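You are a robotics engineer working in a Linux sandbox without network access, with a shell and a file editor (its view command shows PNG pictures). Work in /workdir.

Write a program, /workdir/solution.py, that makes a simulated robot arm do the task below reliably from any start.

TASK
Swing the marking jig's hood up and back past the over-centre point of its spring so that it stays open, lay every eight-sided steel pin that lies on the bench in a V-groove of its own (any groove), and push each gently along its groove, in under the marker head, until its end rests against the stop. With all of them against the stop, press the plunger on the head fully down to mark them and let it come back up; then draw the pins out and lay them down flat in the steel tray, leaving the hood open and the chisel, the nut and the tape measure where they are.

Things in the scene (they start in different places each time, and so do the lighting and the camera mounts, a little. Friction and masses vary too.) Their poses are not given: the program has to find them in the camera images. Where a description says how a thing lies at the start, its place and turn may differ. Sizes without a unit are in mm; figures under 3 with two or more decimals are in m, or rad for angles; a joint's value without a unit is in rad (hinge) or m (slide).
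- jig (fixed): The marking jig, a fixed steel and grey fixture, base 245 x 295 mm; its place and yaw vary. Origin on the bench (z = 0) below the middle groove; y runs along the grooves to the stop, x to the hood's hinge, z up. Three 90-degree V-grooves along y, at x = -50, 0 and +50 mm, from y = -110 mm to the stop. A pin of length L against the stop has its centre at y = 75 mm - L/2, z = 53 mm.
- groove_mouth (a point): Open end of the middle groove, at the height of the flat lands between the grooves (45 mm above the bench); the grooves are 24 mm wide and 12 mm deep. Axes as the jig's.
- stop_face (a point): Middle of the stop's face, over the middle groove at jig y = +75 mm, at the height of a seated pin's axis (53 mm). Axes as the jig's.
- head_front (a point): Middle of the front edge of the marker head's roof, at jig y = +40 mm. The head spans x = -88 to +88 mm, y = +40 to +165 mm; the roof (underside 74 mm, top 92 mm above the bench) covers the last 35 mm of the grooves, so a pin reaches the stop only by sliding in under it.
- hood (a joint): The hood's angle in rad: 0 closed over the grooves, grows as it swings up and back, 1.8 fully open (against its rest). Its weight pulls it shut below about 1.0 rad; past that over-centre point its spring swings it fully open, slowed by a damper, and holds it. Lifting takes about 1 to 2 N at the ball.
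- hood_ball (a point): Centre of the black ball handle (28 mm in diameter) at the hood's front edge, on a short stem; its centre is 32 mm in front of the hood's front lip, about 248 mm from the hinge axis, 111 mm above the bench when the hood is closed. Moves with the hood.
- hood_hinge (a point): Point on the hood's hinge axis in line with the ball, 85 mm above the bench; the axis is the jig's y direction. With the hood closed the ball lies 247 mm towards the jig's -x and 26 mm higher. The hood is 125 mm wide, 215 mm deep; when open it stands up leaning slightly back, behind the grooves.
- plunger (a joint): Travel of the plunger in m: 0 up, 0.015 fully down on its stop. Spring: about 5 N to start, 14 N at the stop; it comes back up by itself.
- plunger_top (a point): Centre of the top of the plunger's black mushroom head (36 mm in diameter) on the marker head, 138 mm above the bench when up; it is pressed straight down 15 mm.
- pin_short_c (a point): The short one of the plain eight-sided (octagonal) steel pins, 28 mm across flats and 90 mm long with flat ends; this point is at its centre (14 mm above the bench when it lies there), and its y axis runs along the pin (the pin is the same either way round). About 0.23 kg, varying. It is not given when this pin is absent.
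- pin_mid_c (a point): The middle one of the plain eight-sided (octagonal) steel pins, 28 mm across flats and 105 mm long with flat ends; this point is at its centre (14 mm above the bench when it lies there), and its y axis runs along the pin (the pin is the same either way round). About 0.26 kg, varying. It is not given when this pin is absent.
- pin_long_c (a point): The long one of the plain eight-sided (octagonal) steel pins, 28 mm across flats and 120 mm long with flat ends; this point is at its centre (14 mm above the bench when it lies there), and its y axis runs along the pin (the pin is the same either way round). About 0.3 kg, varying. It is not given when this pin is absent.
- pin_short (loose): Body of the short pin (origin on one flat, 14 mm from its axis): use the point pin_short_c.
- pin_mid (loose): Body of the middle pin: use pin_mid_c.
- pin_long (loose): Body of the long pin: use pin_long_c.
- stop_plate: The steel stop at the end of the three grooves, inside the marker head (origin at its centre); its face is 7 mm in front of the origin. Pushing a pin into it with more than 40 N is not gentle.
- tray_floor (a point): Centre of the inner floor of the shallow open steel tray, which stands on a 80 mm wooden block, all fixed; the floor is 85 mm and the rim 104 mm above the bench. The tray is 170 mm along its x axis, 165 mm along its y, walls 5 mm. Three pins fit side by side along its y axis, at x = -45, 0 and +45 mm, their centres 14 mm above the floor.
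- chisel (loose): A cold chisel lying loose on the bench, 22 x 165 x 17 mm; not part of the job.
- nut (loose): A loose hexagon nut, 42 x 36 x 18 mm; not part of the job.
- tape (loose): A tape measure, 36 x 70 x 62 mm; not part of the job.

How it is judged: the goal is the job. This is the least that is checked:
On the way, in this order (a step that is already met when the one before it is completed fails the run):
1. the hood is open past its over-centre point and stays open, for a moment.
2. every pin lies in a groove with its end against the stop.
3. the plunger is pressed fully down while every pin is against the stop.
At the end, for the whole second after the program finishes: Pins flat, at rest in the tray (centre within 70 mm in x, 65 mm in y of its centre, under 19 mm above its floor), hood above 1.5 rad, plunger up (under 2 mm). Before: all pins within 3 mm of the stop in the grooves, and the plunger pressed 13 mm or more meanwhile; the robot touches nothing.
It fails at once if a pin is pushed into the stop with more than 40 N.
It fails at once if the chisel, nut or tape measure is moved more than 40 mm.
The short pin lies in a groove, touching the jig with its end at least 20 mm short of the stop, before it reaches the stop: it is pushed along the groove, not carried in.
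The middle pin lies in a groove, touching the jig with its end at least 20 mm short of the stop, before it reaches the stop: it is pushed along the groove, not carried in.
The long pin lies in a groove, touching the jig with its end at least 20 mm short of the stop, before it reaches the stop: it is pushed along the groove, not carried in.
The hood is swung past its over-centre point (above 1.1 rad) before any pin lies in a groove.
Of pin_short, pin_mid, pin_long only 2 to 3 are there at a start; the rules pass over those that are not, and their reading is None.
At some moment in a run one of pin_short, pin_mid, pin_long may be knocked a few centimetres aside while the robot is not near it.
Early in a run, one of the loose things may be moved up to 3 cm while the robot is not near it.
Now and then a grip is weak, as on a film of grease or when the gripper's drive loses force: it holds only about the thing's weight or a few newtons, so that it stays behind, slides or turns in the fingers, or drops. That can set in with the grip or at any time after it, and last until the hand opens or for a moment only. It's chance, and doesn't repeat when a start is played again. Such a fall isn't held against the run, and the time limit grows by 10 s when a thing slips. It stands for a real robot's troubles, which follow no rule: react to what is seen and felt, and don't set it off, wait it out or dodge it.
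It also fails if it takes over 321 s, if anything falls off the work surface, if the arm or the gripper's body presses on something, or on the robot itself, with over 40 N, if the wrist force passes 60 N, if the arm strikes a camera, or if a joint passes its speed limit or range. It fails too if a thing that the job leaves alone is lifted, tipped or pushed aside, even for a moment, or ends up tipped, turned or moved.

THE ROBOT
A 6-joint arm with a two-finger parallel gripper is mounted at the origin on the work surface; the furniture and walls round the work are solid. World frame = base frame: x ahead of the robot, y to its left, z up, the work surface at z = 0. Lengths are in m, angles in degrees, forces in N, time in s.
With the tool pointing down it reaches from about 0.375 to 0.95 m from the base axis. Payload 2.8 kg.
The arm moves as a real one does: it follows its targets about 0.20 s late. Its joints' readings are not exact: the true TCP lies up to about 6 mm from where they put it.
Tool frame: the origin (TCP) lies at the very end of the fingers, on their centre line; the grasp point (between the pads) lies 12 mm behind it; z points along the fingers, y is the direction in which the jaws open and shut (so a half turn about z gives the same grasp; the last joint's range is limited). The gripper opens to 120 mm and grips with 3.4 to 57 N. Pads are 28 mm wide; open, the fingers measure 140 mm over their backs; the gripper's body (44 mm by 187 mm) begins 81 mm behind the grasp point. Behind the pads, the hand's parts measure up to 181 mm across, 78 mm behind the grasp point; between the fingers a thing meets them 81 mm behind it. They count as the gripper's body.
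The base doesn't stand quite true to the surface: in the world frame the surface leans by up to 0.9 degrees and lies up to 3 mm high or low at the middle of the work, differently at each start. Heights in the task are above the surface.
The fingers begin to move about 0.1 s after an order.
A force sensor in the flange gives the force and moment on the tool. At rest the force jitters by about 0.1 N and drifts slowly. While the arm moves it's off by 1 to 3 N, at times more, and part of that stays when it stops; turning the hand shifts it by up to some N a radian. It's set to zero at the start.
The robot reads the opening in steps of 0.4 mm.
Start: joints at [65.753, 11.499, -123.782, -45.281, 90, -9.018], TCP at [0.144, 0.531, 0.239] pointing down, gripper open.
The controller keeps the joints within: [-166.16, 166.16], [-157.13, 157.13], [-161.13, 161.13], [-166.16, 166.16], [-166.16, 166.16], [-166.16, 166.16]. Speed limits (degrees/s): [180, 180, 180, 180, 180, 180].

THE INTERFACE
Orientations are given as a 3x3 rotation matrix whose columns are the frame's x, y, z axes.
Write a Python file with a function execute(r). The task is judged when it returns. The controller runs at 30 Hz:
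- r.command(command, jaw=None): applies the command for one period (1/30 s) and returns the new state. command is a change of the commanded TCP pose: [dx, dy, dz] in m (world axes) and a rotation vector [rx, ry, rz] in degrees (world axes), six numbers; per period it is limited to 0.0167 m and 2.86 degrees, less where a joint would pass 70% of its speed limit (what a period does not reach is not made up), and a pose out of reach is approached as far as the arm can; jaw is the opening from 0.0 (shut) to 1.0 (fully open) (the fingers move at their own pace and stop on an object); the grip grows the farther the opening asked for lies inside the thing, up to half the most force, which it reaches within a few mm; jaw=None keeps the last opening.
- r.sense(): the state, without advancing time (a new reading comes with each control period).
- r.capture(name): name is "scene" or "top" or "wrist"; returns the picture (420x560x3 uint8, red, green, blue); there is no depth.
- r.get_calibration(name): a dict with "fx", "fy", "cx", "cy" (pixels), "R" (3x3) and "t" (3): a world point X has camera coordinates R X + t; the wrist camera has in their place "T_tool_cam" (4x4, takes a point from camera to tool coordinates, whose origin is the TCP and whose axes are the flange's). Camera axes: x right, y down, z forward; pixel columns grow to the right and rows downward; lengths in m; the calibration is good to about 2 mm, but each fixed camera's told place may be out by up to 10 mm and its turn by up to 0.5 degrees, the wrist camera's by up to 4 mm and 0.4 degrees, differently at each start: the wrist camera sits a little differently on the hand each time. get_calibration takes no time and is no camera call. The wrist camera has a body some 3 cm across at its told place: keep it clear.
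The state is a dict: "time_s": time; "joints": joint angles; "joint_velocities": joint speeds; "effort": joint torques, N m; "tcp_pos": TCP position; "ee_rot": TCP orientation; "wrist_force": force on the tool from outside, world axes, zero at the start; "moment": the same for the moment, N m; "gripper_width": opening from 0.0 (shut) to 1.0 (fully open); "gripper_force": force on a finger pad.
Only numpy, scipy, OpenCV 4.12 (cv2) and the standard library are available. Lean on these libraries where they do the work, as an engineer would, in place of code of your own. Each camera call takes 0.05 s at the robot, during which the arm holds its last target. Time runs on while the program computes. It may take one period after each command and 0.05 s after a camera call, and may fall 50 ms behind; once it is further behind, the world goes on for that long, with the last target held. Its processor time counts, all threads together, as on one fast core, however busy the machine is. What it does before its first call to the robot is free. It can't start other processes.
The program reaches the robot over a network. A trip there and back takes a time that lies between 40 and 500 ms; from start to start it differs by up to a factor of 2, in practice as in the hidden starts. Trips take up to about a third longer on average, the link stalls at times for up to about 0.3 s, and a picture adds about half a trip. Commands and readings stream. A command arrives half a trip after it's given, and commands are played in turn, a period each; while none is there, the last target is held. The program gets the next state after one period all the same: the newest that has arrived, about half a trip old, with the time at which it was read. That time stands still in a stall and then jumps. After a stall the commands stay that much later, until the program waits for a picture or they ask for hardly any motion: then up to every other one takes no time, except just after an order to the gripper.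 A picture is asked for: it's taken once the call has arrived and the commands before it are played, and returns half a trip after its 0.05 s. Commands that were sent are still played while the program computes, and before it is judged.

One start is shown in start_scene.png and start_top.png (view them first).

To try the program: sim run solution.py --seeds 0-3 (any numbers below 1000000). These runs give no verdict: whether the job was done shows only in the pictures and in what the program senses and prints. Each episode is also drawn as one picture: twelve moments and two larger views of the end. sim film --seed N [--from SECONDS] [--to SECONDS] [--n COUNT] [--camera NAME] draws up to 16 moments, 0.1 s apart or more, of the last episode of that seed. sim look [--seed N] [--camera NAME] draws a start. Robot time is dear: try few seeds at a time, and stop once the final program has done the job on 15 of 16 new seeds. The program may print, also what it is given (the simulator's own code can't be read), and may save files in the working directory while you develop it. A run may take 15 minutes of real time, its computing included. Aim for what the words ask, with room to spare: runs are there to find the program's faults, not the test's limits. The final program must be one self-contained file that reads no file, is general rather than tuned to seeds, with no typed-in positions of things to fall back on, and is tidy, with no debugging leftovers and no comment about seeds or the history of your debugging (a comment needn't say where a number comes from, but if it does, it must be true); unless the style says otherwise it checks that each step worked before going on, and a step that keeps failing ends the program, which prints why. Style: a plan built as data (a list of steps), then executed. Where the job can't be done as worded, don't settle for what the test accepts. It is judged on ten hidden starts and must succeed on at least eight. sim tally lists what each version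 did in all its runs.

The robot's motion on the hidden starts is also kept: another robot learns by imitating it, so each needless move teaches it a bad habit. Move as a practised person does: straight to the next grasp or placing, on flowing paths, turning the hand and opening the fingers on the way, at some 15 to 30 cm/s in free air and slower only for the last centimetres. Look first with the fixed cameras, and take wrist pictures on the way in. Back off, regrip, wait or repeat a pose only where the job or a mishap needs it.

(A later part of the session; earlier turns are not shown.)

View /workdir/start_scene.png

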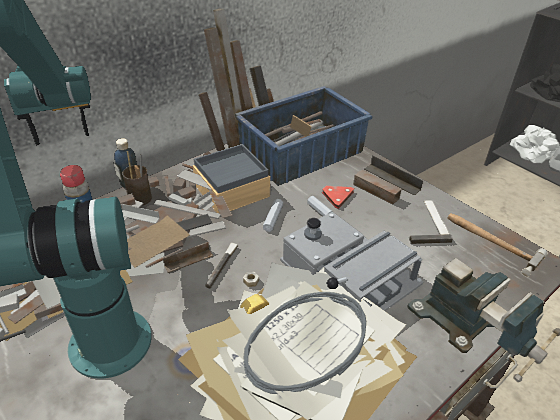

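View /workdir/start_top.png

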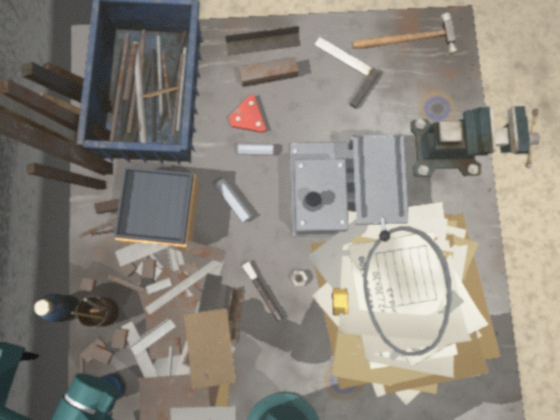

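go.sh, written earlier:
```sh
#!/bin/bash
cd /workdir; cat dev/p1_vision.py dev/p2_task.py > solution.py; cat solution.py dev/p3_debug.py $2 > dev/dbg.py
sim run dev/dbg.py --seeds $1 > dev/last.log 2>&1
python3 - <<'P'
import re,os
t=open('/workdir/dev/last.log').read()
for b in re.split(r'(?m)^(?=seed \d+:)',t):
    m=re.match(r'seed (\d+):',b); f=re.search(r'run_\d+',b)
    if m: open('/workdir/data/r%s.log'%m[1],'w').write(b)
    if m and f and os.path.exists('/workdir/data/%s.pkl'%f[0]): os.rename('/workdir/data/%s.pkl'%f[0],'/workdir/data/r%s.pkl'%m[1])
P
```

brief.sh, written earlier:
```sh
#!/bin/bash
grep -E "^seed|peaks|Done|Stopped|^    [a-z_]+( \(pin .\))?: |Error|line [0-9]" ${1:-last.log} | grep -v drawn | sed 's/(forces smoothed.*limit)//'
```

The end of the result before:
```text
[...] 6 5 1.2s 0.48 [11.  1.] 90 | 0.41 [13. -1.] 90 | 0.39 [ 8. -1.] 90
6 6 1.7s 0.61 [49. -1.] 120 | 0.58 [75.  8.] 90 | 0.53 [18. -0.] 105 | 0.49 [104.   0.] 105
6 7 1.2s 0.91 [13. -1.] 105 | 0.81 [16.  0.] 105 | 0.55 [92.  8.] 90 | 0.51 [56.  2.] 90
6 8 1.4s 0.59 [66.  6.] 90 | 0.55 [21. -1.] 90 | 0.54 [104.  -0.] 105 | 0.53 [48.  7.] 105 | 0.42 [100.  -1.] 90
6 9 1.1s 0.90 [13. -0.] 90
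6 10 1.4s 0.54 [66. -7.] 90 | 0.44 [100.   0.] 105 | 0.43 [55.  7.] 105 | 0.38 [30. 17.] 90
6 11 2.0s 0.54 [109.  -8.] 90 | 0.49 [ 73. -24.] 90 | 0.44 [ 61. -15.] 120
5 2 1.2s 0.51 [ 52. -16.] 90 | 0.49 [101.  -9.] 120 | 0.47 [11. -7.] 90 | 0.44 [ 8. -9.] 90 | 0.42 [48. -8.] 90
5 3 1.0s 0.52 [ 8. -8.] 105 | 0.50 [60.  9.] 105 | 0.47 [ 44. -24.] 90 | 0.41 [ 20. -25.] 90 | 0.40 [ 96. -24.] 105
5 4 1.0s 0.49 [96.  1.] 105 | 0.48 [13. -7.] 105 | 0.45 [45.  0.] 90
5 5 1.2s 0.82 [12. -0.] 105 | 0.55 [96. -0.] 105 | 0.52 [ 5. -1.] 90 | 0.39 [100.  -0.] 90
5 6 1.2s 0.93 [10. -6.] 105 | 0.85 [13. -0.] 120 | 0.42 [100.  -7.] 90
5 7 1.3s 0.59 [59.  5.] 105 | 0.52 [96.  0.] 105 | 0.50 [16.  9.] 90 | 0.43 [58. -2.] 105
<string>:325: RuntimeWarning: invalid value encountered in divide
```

```bash
cd /workdir/dev && cat > e16.py <<'E'
from ed import *
v('''        light, seen = lighter(*np.split(view.brightness.take(pixel), 3, 1)), view.clear.take(pixel[:, :10])
        fill += (light * seen)[:, :8].sum(1) / np.maximum(seen[:, :8].sum(1), 5) - 0.4 * (light * seen)[:, 8:].sum(1)''',
'''        seen = view.clear.take(pixel)
        light = lighter(*np.split(view.brightness.take(pixel) * seen, 3, 1))
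        fill += light[:, :8].sum(1) / np.maximum(seen[:, :8].sum(1), 5) - 0.4 * light[:, 8:].sum(1)''')
v('(view.clear.take(pixel) | (offset[1] != 0)))','view.clear.take(pixel))')
v('(near * seen).sum(1) / (0.8 * seen.sum(1) + 0.2 * facing.sum(1))','(near * seen).sum(1) / np.maximum(0.8 * seen.sum(1) + 0.2 * facing.sum(1), 1)')
v('''    shifts = nudges(span(27, 3), pitch=span(40, 8) if fallen else (0,))
    depths = (span(12, 4) if fallen else span(6, 3)) * MM''','''    shifts = nudges(span(27, 3), pitch=(*span(15, 5), -22, 22, -31, 31, -42, 42) if fallen else (0,))
    depths = (span(14, 4) if fallen else span(6, 3)) * MM''')
t('''            gaps = np.minimum(self.gaps(poses, axis, self.others(pin)), z)
            along_groove = (abs(x[..., None] - GROOVES).max(1).min(1) < 0.011) & (y[:, 3] < ROOF_Y) & (z[:, 3] < 0.09)
            borne = np.maximum(gaps[:, :4].min(1), gaps[:, 3:].min(1)) < PIN_RADIUS + 0.008
            return (gaps.min(1) > 0.005) & borne & ~along_groove''','''            gaps = np.minimum(self.gaps(poses, axis, self.others(pin)) - PIN_RADIUS, (z - PIN_RADIUS) / 2)
            along_groove = (abs(x[..., None] - GROOVES).max(1).min(1) < 0.011) & (y[:, 4] < ROOF_Y) & (z[:, 4] < 0.09)
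            borne = np.maximum(gaps[:, :4].min(1), gaps[:, 5:].min(1)) < 0.005
            return (gaps.min(1) > -0.006) & borne & ~along_groove''')
t('np.linspace(-0.5, 0.5, 7), (length','np.linspace(-0.5, 0.5, 9), (length')
t('''+ [(pin.pose, pin.box) for pin in pins if pin.known not in ("held", "lost")])''',
'''+ [(pin.pose, pin.box * (1, *shape)) for pin in pins if pin.placed
                                               for shape in ((1, 0.55), (0.55, 1))])''')
t('''    def untried(''','''    @property
    def placed(self):
        return self.known not in ("held", "lost")

    @property
    def corners(self):
        return apply(self.pose, np.vstack([PIN_CORNERS + end for end in axis_points(self.length)[[0, -1]]]))

    def untried(''')
t('''                             *(apply(other.pose, box_corners(other.box)) for other in self.others(pin)
                               if other.known not in ("held", "lost"))])''','''                             *(other.corners for other in self.others(pin) if other.placed)])''')
t('view.cover(apply(other.pose, box_corners(other.box)))','view.cover(other.corners)')
t('''        pin.grip = np.linalg.inv(hand) @ find_held_pin(view, pads, hand @ pin.grip, pin.length)
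        view.cover(apply(hand @ pin.grip, box_corners(pin.box)))''','''        pin.pose = find_held_pin(view, pads, hand @ pin.grip, pin.length)
        pin.grip = np.linalg.inv(hand) @ pin.pose
        view.cover(pin.corners)''')
t('''        return [x for x in GROOVES if all(self.groove_of(other) != x''','''        return [x for x in GROOVES if all(self.groove_of(other) != x''')
E
python3 e16.py; python3 t15.py
```

```text
14 0.77 [ 19.  18. 108. -11.] False 0.30s
16 0.52 [ 29.  18. 109.  -8.] False 0.70s | 0.72 [-44.   1.  99.   0.] True 0.09s
17 0.81 [ 32.  18. 109. -12.] False 0.46s | 0.71 [-44.   1.  99.   0.] True 0.25s
18 0.60 [ 34.  14. 108.  -7.] False 0.49s | 0.85 [-49.   0. 101.   0.] True 0.21s | 0.91 [ -6.   1. 101.   0.] True 0.07s
19 0.58 [ 34.  16. 112.  -8.] False 0.44s | 0.81 [-49.  -0. 100.  -0.] True 0.20s | 0.86 [ -6.   1. 100.   0.] True 0.07s
21 0.64 [ 32.  17. 106.  -8.] False 0.42s | 0.91 [-49.  -0. 101.   1.] True 0.21s | 0.92 [ -7.   1. 101.   0.] True 0.07s
22 0.57 [ 35.  12. 105.  -7.] False 0.26s | 0.91 [-48.  -1. 100.  -0.] True 0.13s | 0.87 [ -5.   0. 100.   0.] True 0.09s
24 0.65 [ 34.  15. 105.  -7.] False 0.44s | 0.78 [-49.   1. 101.   0.] True 0.20s | 0.84 [ -6.   2. 100.   0.] True 0.07s
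25 0.32 [ 41.  -0. 100.   0.] True 0.35s | 0.81 [-48.  -1. 100.   0.] True 0.17s | 0.84 [ -5.  -0. 101.   0.] True 0.07s
27 0.35 [41.  1. 99.  0.] True 0.42s | 0.90 [-49.  -0. 101.   1.] True 0.21s | 0.92 [ -7.   1. 101.   0.] True 0.07s
[(np.float64(0.56), array([ 33.,  10., 101.,  -1.,  -6.,  91.]))]
  grasp (array([ 36.,   0.,  -3., -15.,   0., 180.]), np.float64(0.038))
[(np.float64(0.61), array([ 35.,  16., 102.,  -3.,  -9.,  91.]))]
  grasp (array([ -8.,   0.,  -3., -15.,   0., 180.]), np.float64(0.038))
[(np.float64(0.6), array([ 34.,  15., 106.,   0.,  -8.,  90.]))]
  grasp (array([ 20.,   0.,  -3., -15.,   0., 180.]), np.float64(0.038))
```

```bash
cd /workdir/dev && cat > e17.py <<'E'
from ed import *
t('CLEARLY_SEEN, PARTLY_SEEN = 0.5, 0.32','''# Scores from which a sighting counts: of a covered pin, of one in a groove, and of a bare one.
GLIMPSED, IN_GROOVE = 0.32, 0.42
LIKELY, SEEN, SURE = 0.54, 0.62, 0.72''')
t('(PARTLY_SEEN if len(scene.pins) == 2 else PARTLY_SEEN / 2)','(GLIMPSED if len(scene.pins) == 2 else GLIMPSED / 2)')
t('(PARTLY_SEEN / 2 if pin.hidden else PARTLY_SEEN)','(GLIMPSED / 2 if pin.hidden else GLIMPSED)')
t('sighting.score < CLEARLY_SEEN + 0.15 for','sighting.score < SURE for')
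t.block('        for score, T, length in pin.untried(sightings)[:2]:','    def look_closely','''        for score, pin.pose, pin.length in pin.untried(sightings)[:3]:
            if score > IN_GROOVE if scene.groove_of(pin) is not None else score > LIKELY and self.look_closely(pin, view):
                pin.known = "exactly"
                return True
        return False

''')
t('sightings[0].score > CLEARLY_SEEN:','sightings[0].score > (LIKELY if earlier else SEEN):')
t.block('    def sight_again','    def place_in_tray','''    def sight_again(self, view, pin):
        """A sighting of a pin where it was left or, if that is clearly better, where a knock has put it."""
        view, length, groove = self.only(view, pin), pin.length, self.groove_of(pin)
        near, spread = pin.pose @ nudges(span(6, 2), span(4, 2)), (3, 2, 2, 0.3, 1, 2)

        def round_about(height):
            return find_pins([view], self.at_height(pin.pose[:3, 3], height), 0.07, [length], self.resting(pin), 3, True)

        if groove is None:
            here = best_sighting([view], length, near, spread, bare_score)
            moved = round_about(TRAY_RIM_Z) if here.score < SURE else []
        else:
            here = best_sighting([view.without([apply(self.jig, box_corners(ROOF_BOX))])], length, near, spread)
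            moved = find_pins_in_grooves(view, self.jig, self.free_grooves(pin), [length]) if here.score < SEEN else []
            if here.score < GLIMPSED:
                moved += [s for height in mm(64, 98) for s in round_about(height) if s.score > SEEN]
        return max([here, *(s for s in moved if s.score > max(LIKELY, here.score + 0.15))], key=by_score)

''')
t('''        if score > CLEARLY_SEEN and distance(T, left) > 0.01:''','''        if score > LIKELY and distance(T, left) > 0.01:''')
t('''        in_sight = True
        for other in laid:
            score, T, _ = scene.sight_again(view, other)
            if score > CLEARLY_SEEN and distance(T, other.pose) > 0.008:
                other.pose = T
            in_sight &= score > PARTLY_SEEN
''','''        for other in laid:
            scene.follow_in_tray(view, other)
''')
t('wary=not (roomy and in_sight))','wary=not (roomy and all(map(scene.in_tray, laid))))')
t('''    def place_in_tray''','''    def follow_in_tray(self, view, pin):
        score, T, _ = self.sight_again(view, pin)
        if score < LIKELY - 0.1:
            pin.known = "lost"
        elif distance(T, pin.pose) > 0.008:
            pin.pose = T

    def place_in_tray''')
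t('''    def inspect(self):''','''    def check_tray(self):
        """Every pin that has left its groove must lie flat in the tray."""
        scene = self.scene
        if not all(scene.in_tray(pin) for pin in scene.pins if pin.unloaded):
            raise Mishap("a pin does not lie flat in the tray")

    def inspect(self):''')
t('''            score, pin.pose, _ = scene.sight_again(view, pin)
            if score < CLEARLY_SEEN or not scene.in_tray(pin):
                pin.known = "lost"
        if not all(map(scene.in_tray, scene.pins)):
            raise Mishap("a pin does not lie flat in the tray")
''','''            scene.follow_in_tray(view, pin)
            pin.unloaded = True
        self.check_tray()
''')
t('"""Every pin that has left its groove must lie flat in the tray."""','"""The pins that have been laid in the tray must still lie flat in it."""')
t('''        self.leave_upwards(0.145)
''','''        pin.unloaded = True
        self.leave_upwards(0.145)
''')
t('''    groove: float = None''','''    unloaded: bool = False  # whether it has been laid in the tray
    groove: float = None''')
t('''        gap = 0.022 if pin.known == "covered" else 0.007 if on_bench else NARROW / 2 - PIN_RADIUS
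''','''        gap = 0.022 if pin.known == "covered" else 0.007 if on_bench else 0.0035 if pin.unloaded else 0.005
''')
t.block('def for_each_pin','def execute','''def steps_for(pin, actions, unless):
    return [Step(action, back, pin, unless) for back, action in enumerate(actions)]


def build_plan(pins_in_sight):
    opening = [Step(Job.survey_jig), Step(Job.open_hood)]
    if pins_in_sight < 3:
        opening.append(Step(Job.find_covered_pins))
    loading, unloading = [], []
    for pin in range(3):
        loading += steps_for(pin, [Job.locate, Job.take, Job.lay_in_groove, Job.push_to_stop], Scene.at_stop)
        unloading += steps_for(pin, [Job.locate, Job.take, Job.lay_in_tray], Scene.in_tray)
        unloading.append(Step(Job.check_tray, back=len(unloading)))
    return [*opening, *loading, Step(Job.check_grooves, back=len(loading)), Step(Job.mark),
            *unloading, Step(Job.inspect, back=len(unloading))]


''')
t('''        self.leave_upwards(0.15)
''','''        if not self.departure:
            self.leave_upwards(0.15)
''')
E
python3 e17.py; grep -n "CLEARLY\|PARTLY" p2_task.py; ./go.sh 2,100-102; ./brief.sh; grep -h "^seed\|again" last.log | cut -c1-100
```

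```text
seed 2: ran (82.38 s, 1.88 s of it while the program computed)
  peaks : {'wrist_N': 28.09, 'joint_speed': 0.43}
      File "/workdir/dev/dbg.py", line 1664, in execute
      File "/workdir/dev/dbg.py", line 1595, in execute
      File "/workdir/dev/dbg.py", line 1625, in g
      File "/workdir/dev/dbg.py", line 1524, in lay_in_tray
      File "/workdir/dev/dbg.py", line 1066, in follow_in_tray
      File "/workdir/dev/dbg.py", line 1625, in g
      File "/workdir/dev/dbg.py", line 1056, in sight_again
      File "/workdir/dev/dbg.py", line 1625, in g
    TypeError: <lambda>() takes 6 positional arguments but 7 were given
      File "/workdir/dev/dbg.py", line 1664, in execute
      File "/workdir/dev/dbg.py", line 1595, in execute
      File "/workdir/dev/dbg.py", line 1625, in g
      File "/workdir/dev/dbg.py", line 1524, in lay_in_tray
      File "/workdir/dev/dbg.py", line 1066, in follow_in_tray
      File "/workdir/dev/dbg.py", line 1625, in g
      File "/workdir/dev/dbg.py", line 1056, in sight_again
      File "/workdir/dev/dbg.py", line 1625, in g
    TypeError: <lambda>() takes 6 positional arguments but 7 were given
seed 100: ran (77.01 s, 2.52 s of it while the program computed)
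  peaks : {'wrist_N': 27.22, 'joint_speed': 0.38}
      File "/workdir/dev/dbg.py", line 1664, in execute
      File "/workdir/dev/dbg.py", line 1595, in execute
      File "/workdir/dev/dbg.py", line 1625, in g
      File "/workdir/dev/dbg.py", line 1524, in lay_in_tray
      File "/workdir/dev/dbg.py", line 1066, in follow_in_tray
      File "/workdir/dev/dbg.py", line 1625, in g
      File "/workdir/dev/dbg.py", line 1056, in sight_again
      File "/workdir/dev/dbg.py", line 1625, in g
    TypeError: <lambda>() takes 6 positional arguments but 7 were given
    lay_in_groove (pin 1): it slipped from the fingers.
      File "/workdir/dev/dbg.py", line 1664, in execute
      File "/workdir/dev/dbg.py", line 1595, in execute
      File "/workdir/dev/dbg.py", line 1625, in g
      File "/workdir/dev/dbg.py", line 1524, in lay_in_tray
      File "/workdir/dev/dbg.py", line 1066, in follow_in_tray
      File "/workdir/dev/dbg.py", line 1625, in g
      File "/workdir/dev/dbg.py", line 1056, in sight_again
      File "/workdir/dev/dbg.py", line 1625, in g
    TypeError: <lambda>() takes 6 positional arguments but 7 were given
seed 101: ran (72.03 s, 1.52 s of it while the program computed)
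  peaks : {'wrist_N': 29.24, 'joint_speed': 0.41}
      File "/workdir/dev/dbg.py", line 1664, in execute
      File "/workdir/dev/dbg.py", line 1595, in execute
      File "/workdir/dev/dbg.py", line 1625, in g
      File "/workdir/dev/dbg.py", line 1524, in lay_in_tray
      File "/workdir/dev/dbg.py", line 1066, in follow_in_tray
      File "/workdir/dev/dbg.py", line 1625, in g
      File "/workdir/dev/dbg.py", line 1056, in sight_again
      File "/workdir/dev/dbg.py", line 1625, in g
    TypeError: <lambda>() takes 6 positional arguments but 7 were given
      File "/workdir/dev/dbg.py", line 1664, in execute
      File "/workdir/dev/dbg.py", line 1595, in execute
      File "/workdir/dev/dbg.py", line 1625, in g
      File "/workdir/dev/dbg.py", line 1524, in lay_in_tray
      File "/workdir/dev/dbg.py", line 1066, in follow_in_tray
      File "/workdir/dev/dbg.py", line 1625, in g
      File "/workdir/dev/dbg.py", line 1056, in sight_again
      File "/workdir/dev/dbg.py", line 1625, in g
    TypeError: <lambda>() takes 6 positional arguments but 7 were given
seed 102: ran (68.55 s, 2.28 s of it while the program computed)
  peaks : {'wrist_N': 28.81, 'joint_speed': 0.57}
      File "/workdir/dev/dbg.py", line 1664, in execute
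      File "/workdir/dev/dbg.py", line 1595, in execute
      File "/workdir/dev/dbg.py", line 1625, in g
      File "/workdir/dev/dbg.py", line 1524, in lay_in_tray
      File "/workdir/dev/dbg.py", line 1066, in follow_in_tray
      File "/workdir/dev/dbg.py", line 1625, in g
      File "/workdir/dev/dbg.py", line 1056, in sight_again
      File "/workdir/dev/dbg.py", line 1625, in g
    TypeError: <lambda>() takes 6 positional arguments but 7 were given
      File "/workdir/dev/dbg.py", line 1664, in execute
      File "/workdir/dev/dbg.py", line 1595, in execute
      File "/workdir/dev/dbg.py", line 1625, in g
      File "/workdir/dev/dbg.py", line 1524, in lay_in_tray
      File "/workdir/dev/dbg.py", line 1066, in follow_in_tray
      File "/workdir/dev/dbg.py", line 1625, in g
      File "/workdir/dev/dbg.py", line 1056, in sight_again
      File "/workdir/dev/dbg.py", line 1625, in g
    TypeError: <lambda>() takes 6 positional arguments but 7 were given
seed 2: ran (82.38 s, 1.88 s of it while the program computed)
        score, T, _ = self.sight_again(view, pin)
      File "/workdir/dev/dbg.py", line 1056, in sight_again
      57.5   again 0.76 [ 0.  -0.9  0.2  0.   0.1  0.2] cpu 0.06
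      57.5   again 0.80 [ 0.5 -1.7  0.1 -0.   0.5  0.4] cpu 0.06
      57.5   again 0.47 [ 0.4 -1.3  0.1 -0.   0.   0.3] cpu 0.13
      74.6   again 0.79 [ 2.5  0.3 -0.4 -0.   0.3  0.2] cpu 0.11
        score, T, _ = self.sight_again(view, pin)
      File "/workdir/dev/dbg.py", line 1056, in sight_again
seed 100: ran (77.01 s, 2.52 s of it while the program computed)
        score, T, _ = self.sight_again(view, pin)
      File "/workdir/dev/dbg.py", line 1056, in sight_again
      51.7   again 0.77 [ 0.5 -2.3 -0.3 -0.   0.   0.2] cpu 0.07
      51.7   again 0.71 [-0.  -2.8 -0.2 -0.   0.5  0.3] cpu 0.06
      69.2   again 0.68 [ 2.  -0.8 -0.2 -0.  -0.1  0.4] cpu 0.11
        score, T, _ = self.sight_again(view, pin)
      File "/workdir/dev/dbg.py", line 1056, in sight_again
seed 101: ran (72.03 s, 1.52 s of it while the program computed)
        score, T, _ = self.sight_again(view, pin)
      File "/workdir/dev/dbg.py", line 1056, in sight_again
      46.3   again 0.50 [ 2.8  0.   0.6 -0.  -0.   0.2] cpu 0.13
      46.3   again 0.52 [1.8 0.3 0.7 0.  0.  0.2] cpu 0.13
      63.9   again 0.58 [ 2.4  0.3 -0.3 -0.1  0.2  0.1] cpu 0.13
        score, T, _ = self.sight_again(view, pin)
      File "/workdir/dev/dbg.py", line 1056, in sight_again
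seed 102: ran (68.55 s, 2.28 s of it while the program computed)
        score, T, _ = self.sight_again(view, pin)
      File "/workdir/dev/dbg.py", line 1056, in sight_again
      43.8   again 0.52 [-1.5  0.1 -0.2 -0.  -0.  -0. ] cpu 0.18
      43.8   again 0.76 [-1.3 -0.3 -0.1 -0.   0.  -0. ] cpu 0.06
      61.2   again 0.61 [12.6  1.2 -0.1 -0.3 -0.   0. ] cpu 0.15
        score, T, _ = self.sight_again(view, pin)
      File "/workdir/dev/dbg.py", line 1056, in sight_again
seed 2 drawn, picture: /workdir/pics/film_105_2.png
seed 100 drawn, picture: /workdir/pics/film_105_100.png
seed 101 drawn, picture: /workdir/pics/film_105_101.png
seed 102 drawn, picture: /workdir/pics/film_105_102.png
```

```bash
cd /workdir/dev && sed -i "s/lambda r,t,v,l,g,s:say/lambda r,t,v,l,g,s,*a:say/" p3_debug.py; grep -v "File\|route" ../data/r102.log | tail -32 | cut -c1-140; python3 show.py 102 40 70
```

View /workdir/pics/z.png

```text
      58.5   feel ('tray', array([29.5, -8.9, 95.6])) [-0.1 -0.9  4. ]
      58.8 lay_in_tray done
      61.2   pins 1 0.61 [ 563.4 -130.    49.7   -0.6    0.6  -93.3] 120; 0.35 [ 611.4 -170.2   49.1   -0.     0.6  -93.4] 120 cpu 0.07
      61.2   again 0.61 [12.6  1.2 -0.1 -0.3 -0.   0. ] cpu 0.15
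      61.2   grasp (array([ 0.,  0., -5.,  0.,  0.,  0.]), np.float64(0.038)) cpu 0.00
      63.5 take done
      66.9     held 0.25
      66.9     held 0.40
      66.9     held 0.73
      66.9   grip [-11.2  -0.1   1.8   0.5  19.5  -0.2]
    Traceback (most recent call last):
    TypeError: <lambda>() takes 6 positional arguments but 7 were given
seed 2 drawn, picture: /workdir/pics/film_105_2.png
seed 100 drawn, picture: /workdir/pics/film_105_100.png
seed 101 drawn, picture: /workdir/pics/film_105_101.png
seed 102 drawn, picture: /workdir/pics/film_105_102.png
4 run
```

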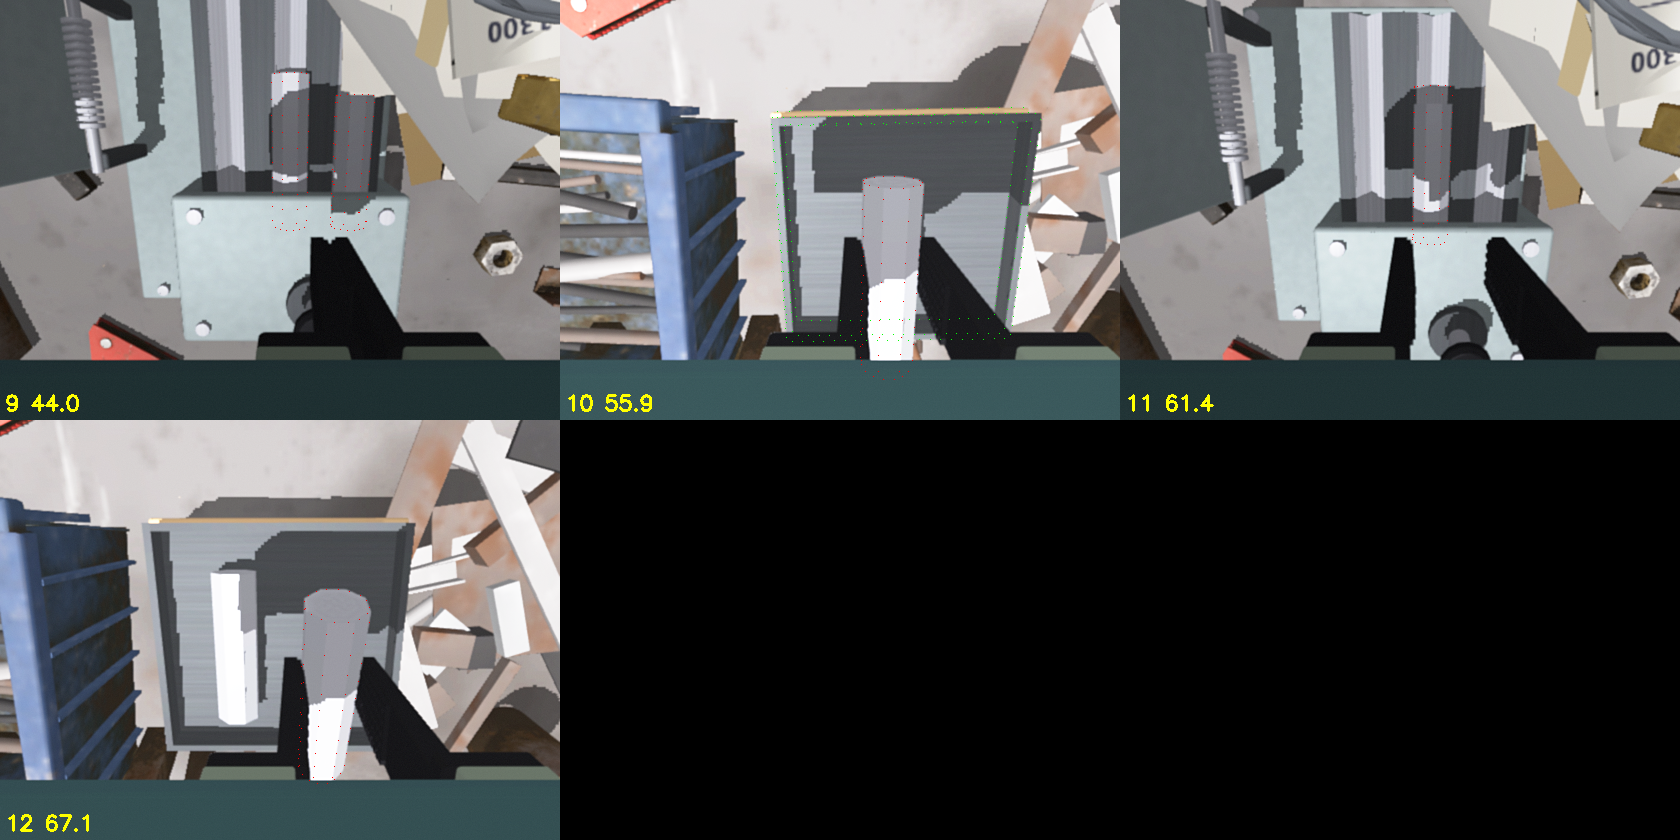

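```bash
cd /workdir/dev && cat > e18.py <<'E'
from ed import *
t.block('    def check_groove(','    def locate(','''    def check_groove(self, pin, view):
        """Follows a pin that has been knocked since it was left in its groove. One out of sight counts as there."""
        scene, left = self.scene, pin.pose
        score, moved, _ = scene.sight_again(view, pin)
        if score > LIKELY and distance(moved, left) > 0.01:
            pin.pose = moved
            if scene.groove_of(pin) is None:
                if not self.look_closely(pin, view):
                    pin.pose = left
            else:  # the edge of the hand's shadow can pass for a pin's end, but it moves with the hand
                pin.pose = left
                self.travel(shifted(self.arm.target, scene.jig[:3, :3] @ mm(0, -30, 0)))
                if distance(scene.sight_again(self.arm.look(), pin).pose, moved) < 0.005:
                    pin.pose = moved
        pin.known = "exactly"

''')
E
python3 e18.py; ./go.sh 2,102; ./brief.sh; grep -h "^seed\|again" last.log | cut -c1-100
```

```text
seed 2: stopped at 92.42 s: the force at the wrist passed 60 N (92.42 s, 5.33 s of it while the program computed)
  peaks : {'wrist_N': 60.41, 'joint_speed': 0.43}
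    lay_in_tray (pin 2): the pin did not come to rest where it should.
    check_tray: a pin does not lie flat in the tray.
seed 102: ran (82.38 s, 2.56 s of it while the program computed)
  peaks : {'wrist_N': 28.02, 'joint_speed': 0.6}
    take (pin 1): the fingers did not close on it.
    locate (pin 1): no pin is to be found there, so it is taken for a false sighting.
    Done: 2 pins marked and laid in the tray.
seed 2: stopped at 92.42 s: the force at the wrist passed 60 N (92.42 s, 5.33 s of it while the prog
      56.2   again 0.79 [ 0.6 -1.1  0.8  0.   0.1  0.4] cpu 0.12
      56.2   again 0.75 [ 0.8 -1.9  0.1 -0.   0.5  0.4] cpu 0.06
      56.2   again 0.52 [ 1.1 -1.4  0.  -0.  -0.   0.3] cpu 0.12
      73.4   again 0.82 [ 2.4 -0.1 -0.3 -0.   0.4  0.3] cpu 0.13
      79.5   again 0.19 [ 0.8 -0.1  0.4 -0.   0.1 -0.1] cpu 0.38
seed 102: ran (82.38 s, 2.56 s of it while the program computed)
      53.6   again 0.54 [-1.  -0.1 -0.1 -0.  -0.1  0.2] cpu 0.16
      53.6   again 0.77 [-1.  -0.3 -0.1  0.   0.1  0.1] cpu 0.06
      70.6   again 0.41 [ 0.4  1.  -0.  -0.   0.1  0.1] cpu 0.20
      76.4   again 0.88 [-1.4  2.1  0.8  0.1  0.1 -0.2] cpu 0.01
      80.5   again 0.74 [-0.6  3.   1.5  0.  -0.   0. ] cpu 0.07
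      80.5   again 0.84 [ 0.1  2.5  1.3 -0.   0.4  0.1] cpu 0.06
seed 2 drawn, picture: /workdir/pics/film_107_2.png
seed 102 drawn, picture: /workdir/pics/film_107_102.png
```

```bash
cd /workdir/dev && grep -v "route\|held" ../data/r2.log | tail -22 | cut -c1-160;  grep -v "route\|held" ../data/r102.log | sed -n 8,24p | cut -c1-160; ls -la ../data/r2.pkl; python3 show.py 102 12 26; cp ../pics/z.png ../pics/a.png; python3 show.py 2 78 99; python3 bump.py 2 91.3 93 2; python3 -c "
import cv2,numpy as np
a,b=cv2.imread('../pics/a.png'),cv2.imread('../pics/z.png')
cv2.imwrite('../pics/z.png',np.vstack([a,b]) if a.shape[1]==b.shape[1] else a)"
```

View /workdir/pics/z.png

```text
      70.5 lay_in_tray done
      73.4   again 0.82 [ 2.4 -0.1 -0.3 -0.   0.4  0.3] cpu 0.13
      73.4   grasp (array([16., -0., -5., -0.,  0.,  0.]), np.float64(0.038)) cpu 0.00
      75.7 take done
      79.5   grip [-14.5  -0.1  -5.8   1.5  -0.5  -0.1]
      79.5   pins 1 0.37 [597.4 279.5 115.   -1.5  -1.4  83.4] 120 cpu 0.38
      79.5   again 0.19 [ 0.8 -0.1  0.4 -0.   0.1 -0.1] cpu 0.38
      83.2   feel ('tray', array([ 46.3, -14.8, 113. ])) [-3.4  0.2  3.8]
    lay_in_tray (pin 2): the pin did not come to rest where it should.
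      85.3   pins 1 0.52 [630.9 469.9  24.5   0.    2.   76.8] 90 cpu 0.69
      85.3   pins 1 0.32 [620.8 440.1  49.7   1.1  30.6  74.2] 90 cpu 0.58
      85.3   pins 1 0.92 [572.5 309.4 100.2  -1.8  -2.8  76.3] 90; 0.65 [536.1 313.1  99.6   3.9  -1.2  73.8] 90 cpu 0.58
      85.3   grasp (array([  0.,   0.,  -3.,  15.,   0., 180.]), np.float64(0.038)) cpu 0.42
      87.7   align CRATE [648.7 212.2  -2.3   0.7   0.4  -3.8] 0.48 cpu 0.14
      87.7   pins 2 0.90 [572.8 309.1  99.3  -0.5  -3.7  76.1] 90 cpu 0.24
      87.7 search done
    check_tray: a pin does not lie flat in the tray.
      89.3   pins 1 0.63 [635.9 487.9  21.8  -1.1 -15.3  75.1] 120 cpu 0.63
      89.3   pins 1 0.41 [624.7 454.4  49.    0.   23.   75.6] 120 cpu 0.45
      89.3   pins 1 0.59 [632.5 482.2  26.9   2.1   1.   75.3] 120 cpu 0.43
      89.3   pins 1 0.62 [535.  310.1 101.5   3.3   3.3  74.3] 120 cpu 0.62
      89.3   grasp (array([ 32.,  -0.,  -5.,   0., -15., 180.]), np.float64(0.042)) cpu 0.44
       0.0 init 1 cpu 0.58
       4.3   align SHUT_JIG [ 562.1 -132.    -6.9    0.8    0.5   -3.4] 0.74 cpu 0.29
       4.3 survey_jig done
       9.9   hood 1.38
       9.9 open_hood done
      13.7   pins 2 0.65 [413.6 127.2  12.1  -0.   -1.  122.6] 105 cpu 0.34
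      13.7   pins 2 0.32 [421.7  44.1  10.9   0.6  -0.8  84.6] 120 cpu 0.21
      13.7 find_covered_pins done
      13.7   grasp (array([  0.,   0.,  -3.,  10.,   0., 180.]), np.float64(0.072)) cpu 0.03
    take (pin 1): the fingers did not close on it.
      22.6   pins 2 0.31 [433.   34.7  13.6   0.8  -0.5  60.6] 120 cpu 0.24
    locate (pin 1): no pin is to be found there, so it is taken for a false sighting.
      23.3   grasp (array([  0.,   0.,  -5.,   0.,   0., 180.]), np.float64(0.072)) cpu 0.01
      26.6 take done
      29.0   grip [-2.1  0.1 -4.9 -0.2  0.3 -0.2]
      29.0   align OPEN_JIG [ 562.1 -131.3   -5.2    0.8    0.5   -3.5] 0.57 cpu 0.03
      31.7   feel [-50.2 -48.1  47. ] [-5.2  1.8  6.3]
-rw-r--r-- 1 agent agent 14312106 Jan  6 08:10 ../data/r2.pkl
91.33 [549.7 342.2 200.9] [   0.2    0.7 -103.7] F [-2.   0.6  0.5] M [-0.2 -0.  -0. ] w 110 g 0 
91.40 [549.7 342.2 200.9] [   0.2    0.7 -103.7] F [-2.2  0.7  0.3] M [-0.2 -0.1  0. ] w 110 g 0 
91.47 [549.7 342.2 200.9] [   0.2    0.7 -103.7] F [-1.7  0.8  0.4] M [-0.2 -0.1 -0. ] w 110 g 0 
91.53 [549.7 342.2 200.8] [   0.2    0.7 -103.7] F [-1.9  0.9  0.4] M [-0.2  0.  -0. ] w 98 g 0 
91.58 [549.7 342.2 200.9] [   0.2    0.7 -103.7] F [-2.   0.8  0.3] M [-0.2 -0.1  0.1] w 88 g 0 
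91.67 [549.1 343.4 200.9] [   0.2    0.7 -103.7] F [-2.3 -0.4 -0.7] M [-0.8  0.7  0.1] w 63 g 0 
91.73 [552.  348.1 202.4] [   0.5    0.9 -103.8] F [-2.8  0.7 -0.1] M [-0.4  0.4  0.1] w 55 g 0 
91.80 [557.1 354.9 203.1] [   0.6    1.  -103.8] F [-2.7  0.8  1. ] M [-0.8  0.1 -0. ] w 53 g 0 
91.87 [561.9 363.8 200.9] [   0.5    1.  -103.9] F [-2.2 -0.  -0. ] M [-0.7  0.3  0.1] w 52 g 0 
91.93 [568.  375.2 198.6] [   0.4    0.9 -104. ] F [-3.5 -0.1  0.1] M [-0.5  0.1  0.2] w 52 g 0 
92.00 [575.3 388.4 196.5] [   0.4    0.9 -104.1] F [-2.8 -0.2  1. ] M [-0.2  0.   0.1] w 52 g 0 
92.07 [582.9 402.4 194.1] [   0.3    0.9 -104.2] F [-3.6  0.6  0.2] M [-0.2 -0.2  0. ] w 52 g 0 
92.13 [590.6 416.9 191.5] [   0.2    0.8 -104.3] F [-2.2 -0.1 -0.4] M [-0.2 -0.1  0. ] w 52 g 0 
92.20 [598.5 431.6 189. ] [   0.2    0.8 -104.4] F [-1.3  0.  -0.2] M [-0.2 -0.1  0. ] w 52 g 0 
92.27 [606.4 446.4 186.4] [   0.1    0.7 -104.6] F [-2.3  0.8 -0.6] M [-0.3 -0.1  0.1] w 52 g 0 
92.33 [614.4 461.  183.8] [   0.1    0.7 -104.7] F [-1.9  0.5 -0.1] M [-0.1 -0.2  0.2] w 52 g 0
```

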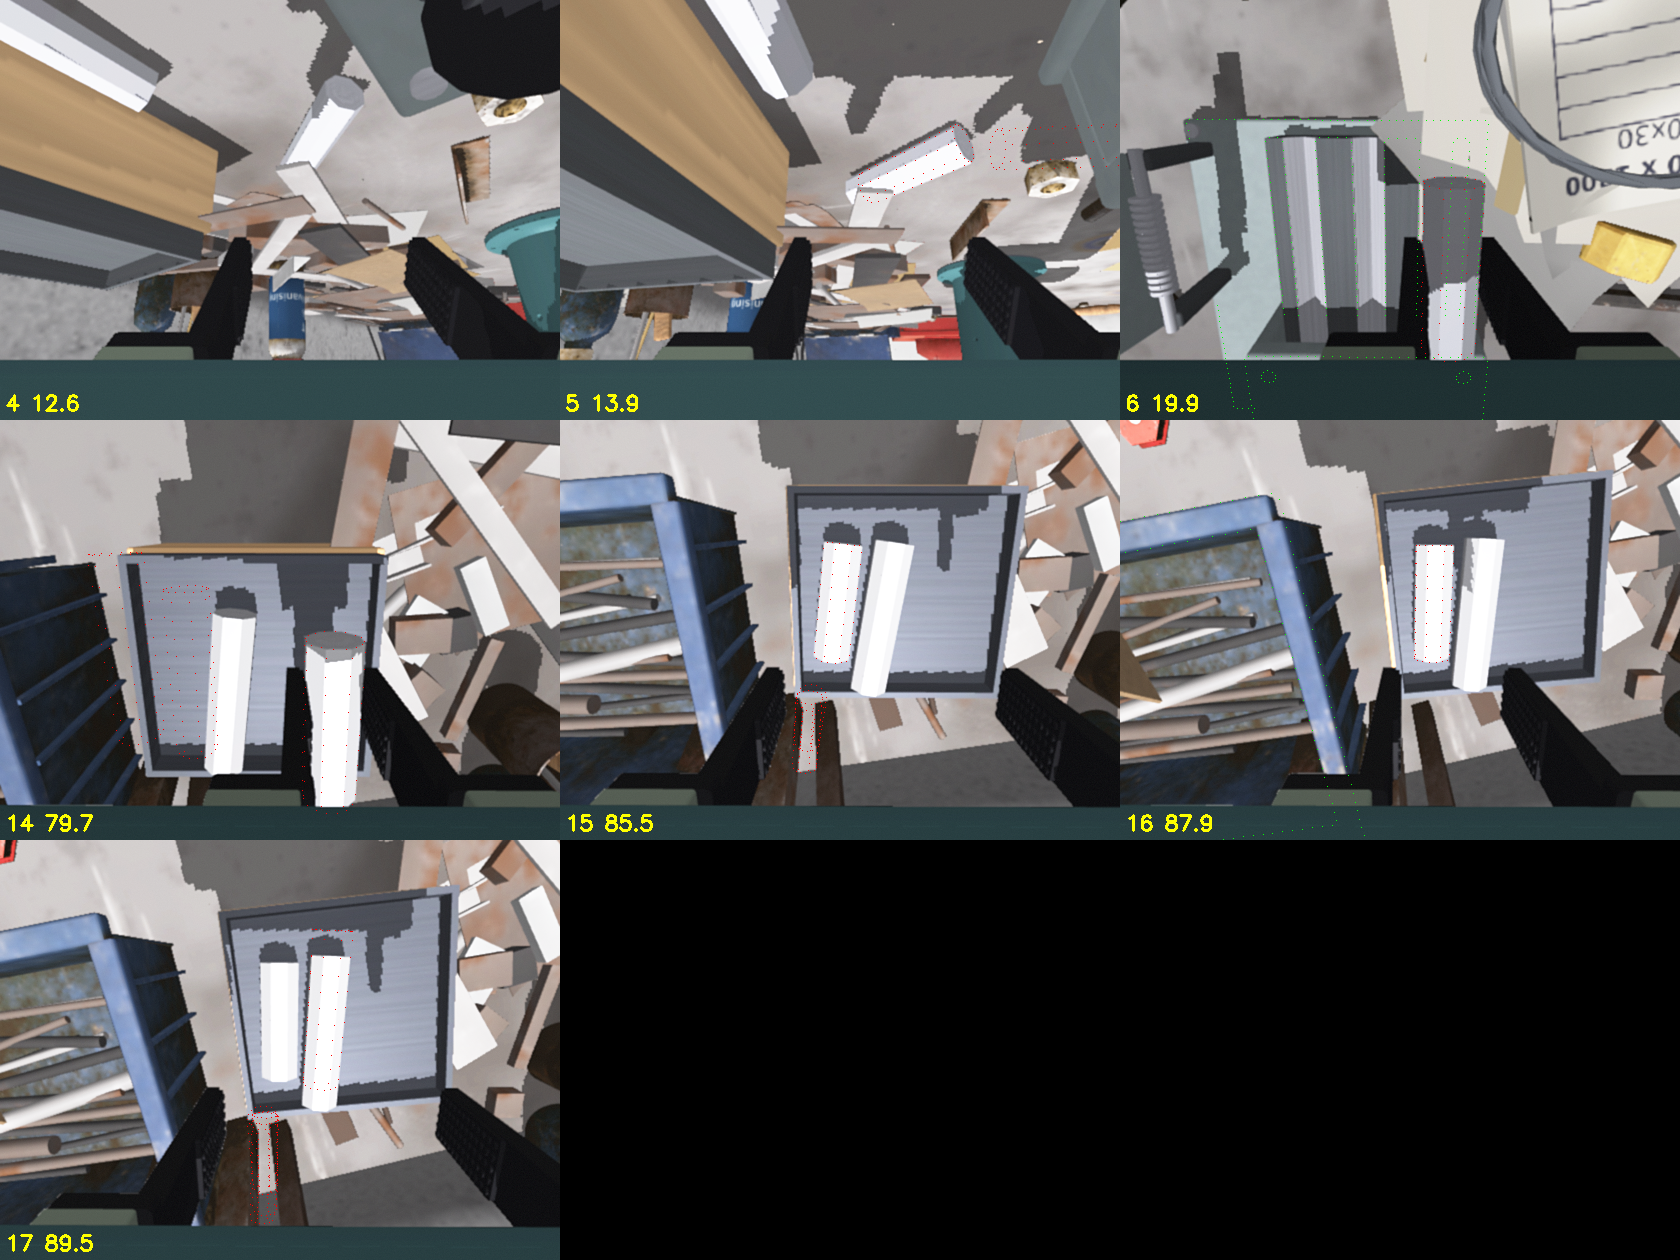

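```bash
cd /workdir/dev && cp ../data/r2.pkl ../data/r904.pkl; sed -i "s/name='run_%d'%(time.time()\*1000)/name='run_%d'%int.from_bytes(os.urandom(5),'big')/" p3_debug.py drop.py; cat > t16.py <<'E'
exec(open('t14.py').read().split("if __name__")[0])
P,sc,view=setup(904)
for i in (14,15,16,17):
    v,h=view(i); c=apply(sc.tray,mm(45,0,104)); res=sc.resting(None); Ti=np.linalg.inv(sc.tray)
    print(i,'sweep',[desc(Ti@T)[[0,1,2,5]] for T in sweep(v,c,.07)])
    g=sc.tray@nudges(range(0,30,2),range(0,30,2),range(102,116,2))@nudges(pitch=[-11],yaw=[90])[0]
    g=chain(g,nudges(yaw=span(10,2))); s=best_sighting([v],.12,g,(3,3,3,5,3,3),bare_score); print('   free',round(s.score,2),desc(Ti@s.pose),res(s.pose[None],.12), (sc.gaps(s.pose[None],axis_points(.12))*1e3))
    print('   found',[(round(s.score,2),desc(Ti@s.pose)) for s in find_pins([v],c,.07,[.12],res,3,True)])
E
python3 t16.py
```

```text
14 sweep [array([ 18.,   5., 104.,  83.]), array([ 84., -31., 105.,  89.]), array([109.,  17., 104.,  44.]), array([ 88., -36., 105.,  83.]), array([112., -14., 104.,  32.]), array([111.,   3., 104.,  32.]), array([112.,  -2., 104.,  41.]), array([111., -21., 105.,  35.]), array([112.,  -5., 104.,  47.]), array([ 90.,  49., 104.,  50.]), array([  33.,  -69.,  105., -175.]), array([111.,  16., 104.,  29.])]
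   free 0.71 [ 19.  13. 103.  -2. -12.  85.] [False] [[ 6.  9. 12. 15. 18. 21. 24. 22. 13.]]
   found [(np.float64(0.75), array([ 19.,  14., 105.,  -3.,  -8.,  84.])), (np.float64(0.41), array([ 78., -24., 117.,  -2.,  -2.,  91.]))]
15 sweep [array([ 50.,   1., 104.,  83.]), array([ 14.,  -2., 104.,  83.]), array([100.,   1., 104.,  89.]), array([ 68., -17., 104.,  83.]), array([  24.,  -64.,  105., -175.]), array([ 82.,  31., 104.,  86.]), array([ 49.,  69., 103., 104.]), array([ -21.,   16.,  104., -178.]), array([ 36.,  65., 103., 179.]), array([ 32., -67., 105.,   8.]), array([ 35.,  68., 103.,  17.]), array([  29.,  -53.,  105., -178.])]
   free 0.82 [ 16.  16. 101.   4.  -7.  81.] [False] [[ 9. 11. 12. 14. 16. 18. 20. 18.  6.]]
   found [(np.float64(0.62), array([ 50.,   3., 106.,   1.,  -8.,  84.])), (np.float64(0.44), array([100.,  -8., 102.,  -1.,  10.,  88.]))]
16 sweep [array([ 50.,   2., 104.,  86.]), array([ 14.,  -2., 104.,  83.]), array([ 73.,  -0., 104.,  86.]), array([103.,  17., 104.,  89.]), array([102.,  32., 104.,  80.]), array([ 38., -62., 105., 176.]), array([-21.,  14., 104., 179.]), array([ 30.,   4., 104.,  83.]), array([ 35.,  64., 103.,  11.]), array([101.,  31., 104.,  68.]), array([ 32., -67., 105.,   8.]), array([ 66.,  -1., 104., 104.])]
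   free 0.83 [ 16.  15. 100.   7.  -8.  80.] [False] [[ 6.  8. 10. 12. 15. 17. 19. 18.  6.]]
   found [(np.float64(0.39), array([ 72.,   2., 110.,   2.,  -5.,  85.]))]
17 sweep [array([ 50.,   1., 104.,  83.]), array([ 14.,  -1., 104.,  80.]), array([100.,  -7., 104.,  89.]), array([100.,   1., 104.,  89.]), array([ 70.,  -1., 104.,  83.]), array([ 31.,  66., 103.,  92.]), array([ -21.,   16.,  104., -178.]), array([ 35.,  68., 103.,  17.]), array([ 77.,  -2., 104.,  83.]), array([ 92.,  31., 104.,  86.]), array([ 78.,  61., 103.,  95.]), array([  32.,  -66.,  105., -175.])]
   free 0.79 [ 16.  16. 102.   3.  -7.  81.] [False] [[ 9. 11. 13. 15. 17. 19. 20. 18.  6.]]
   found [(np.float64(0.74), array([ 16.,  11., 107.,  -0.,  -4.,  81.])), (np.float64(0.6), array([ 49.,   3., 102.,   2.,  -3.,  84.])), (np.float64(0.45), array([ 97.,   8., 114.,  -0.,  -5.,  90.]))]
```

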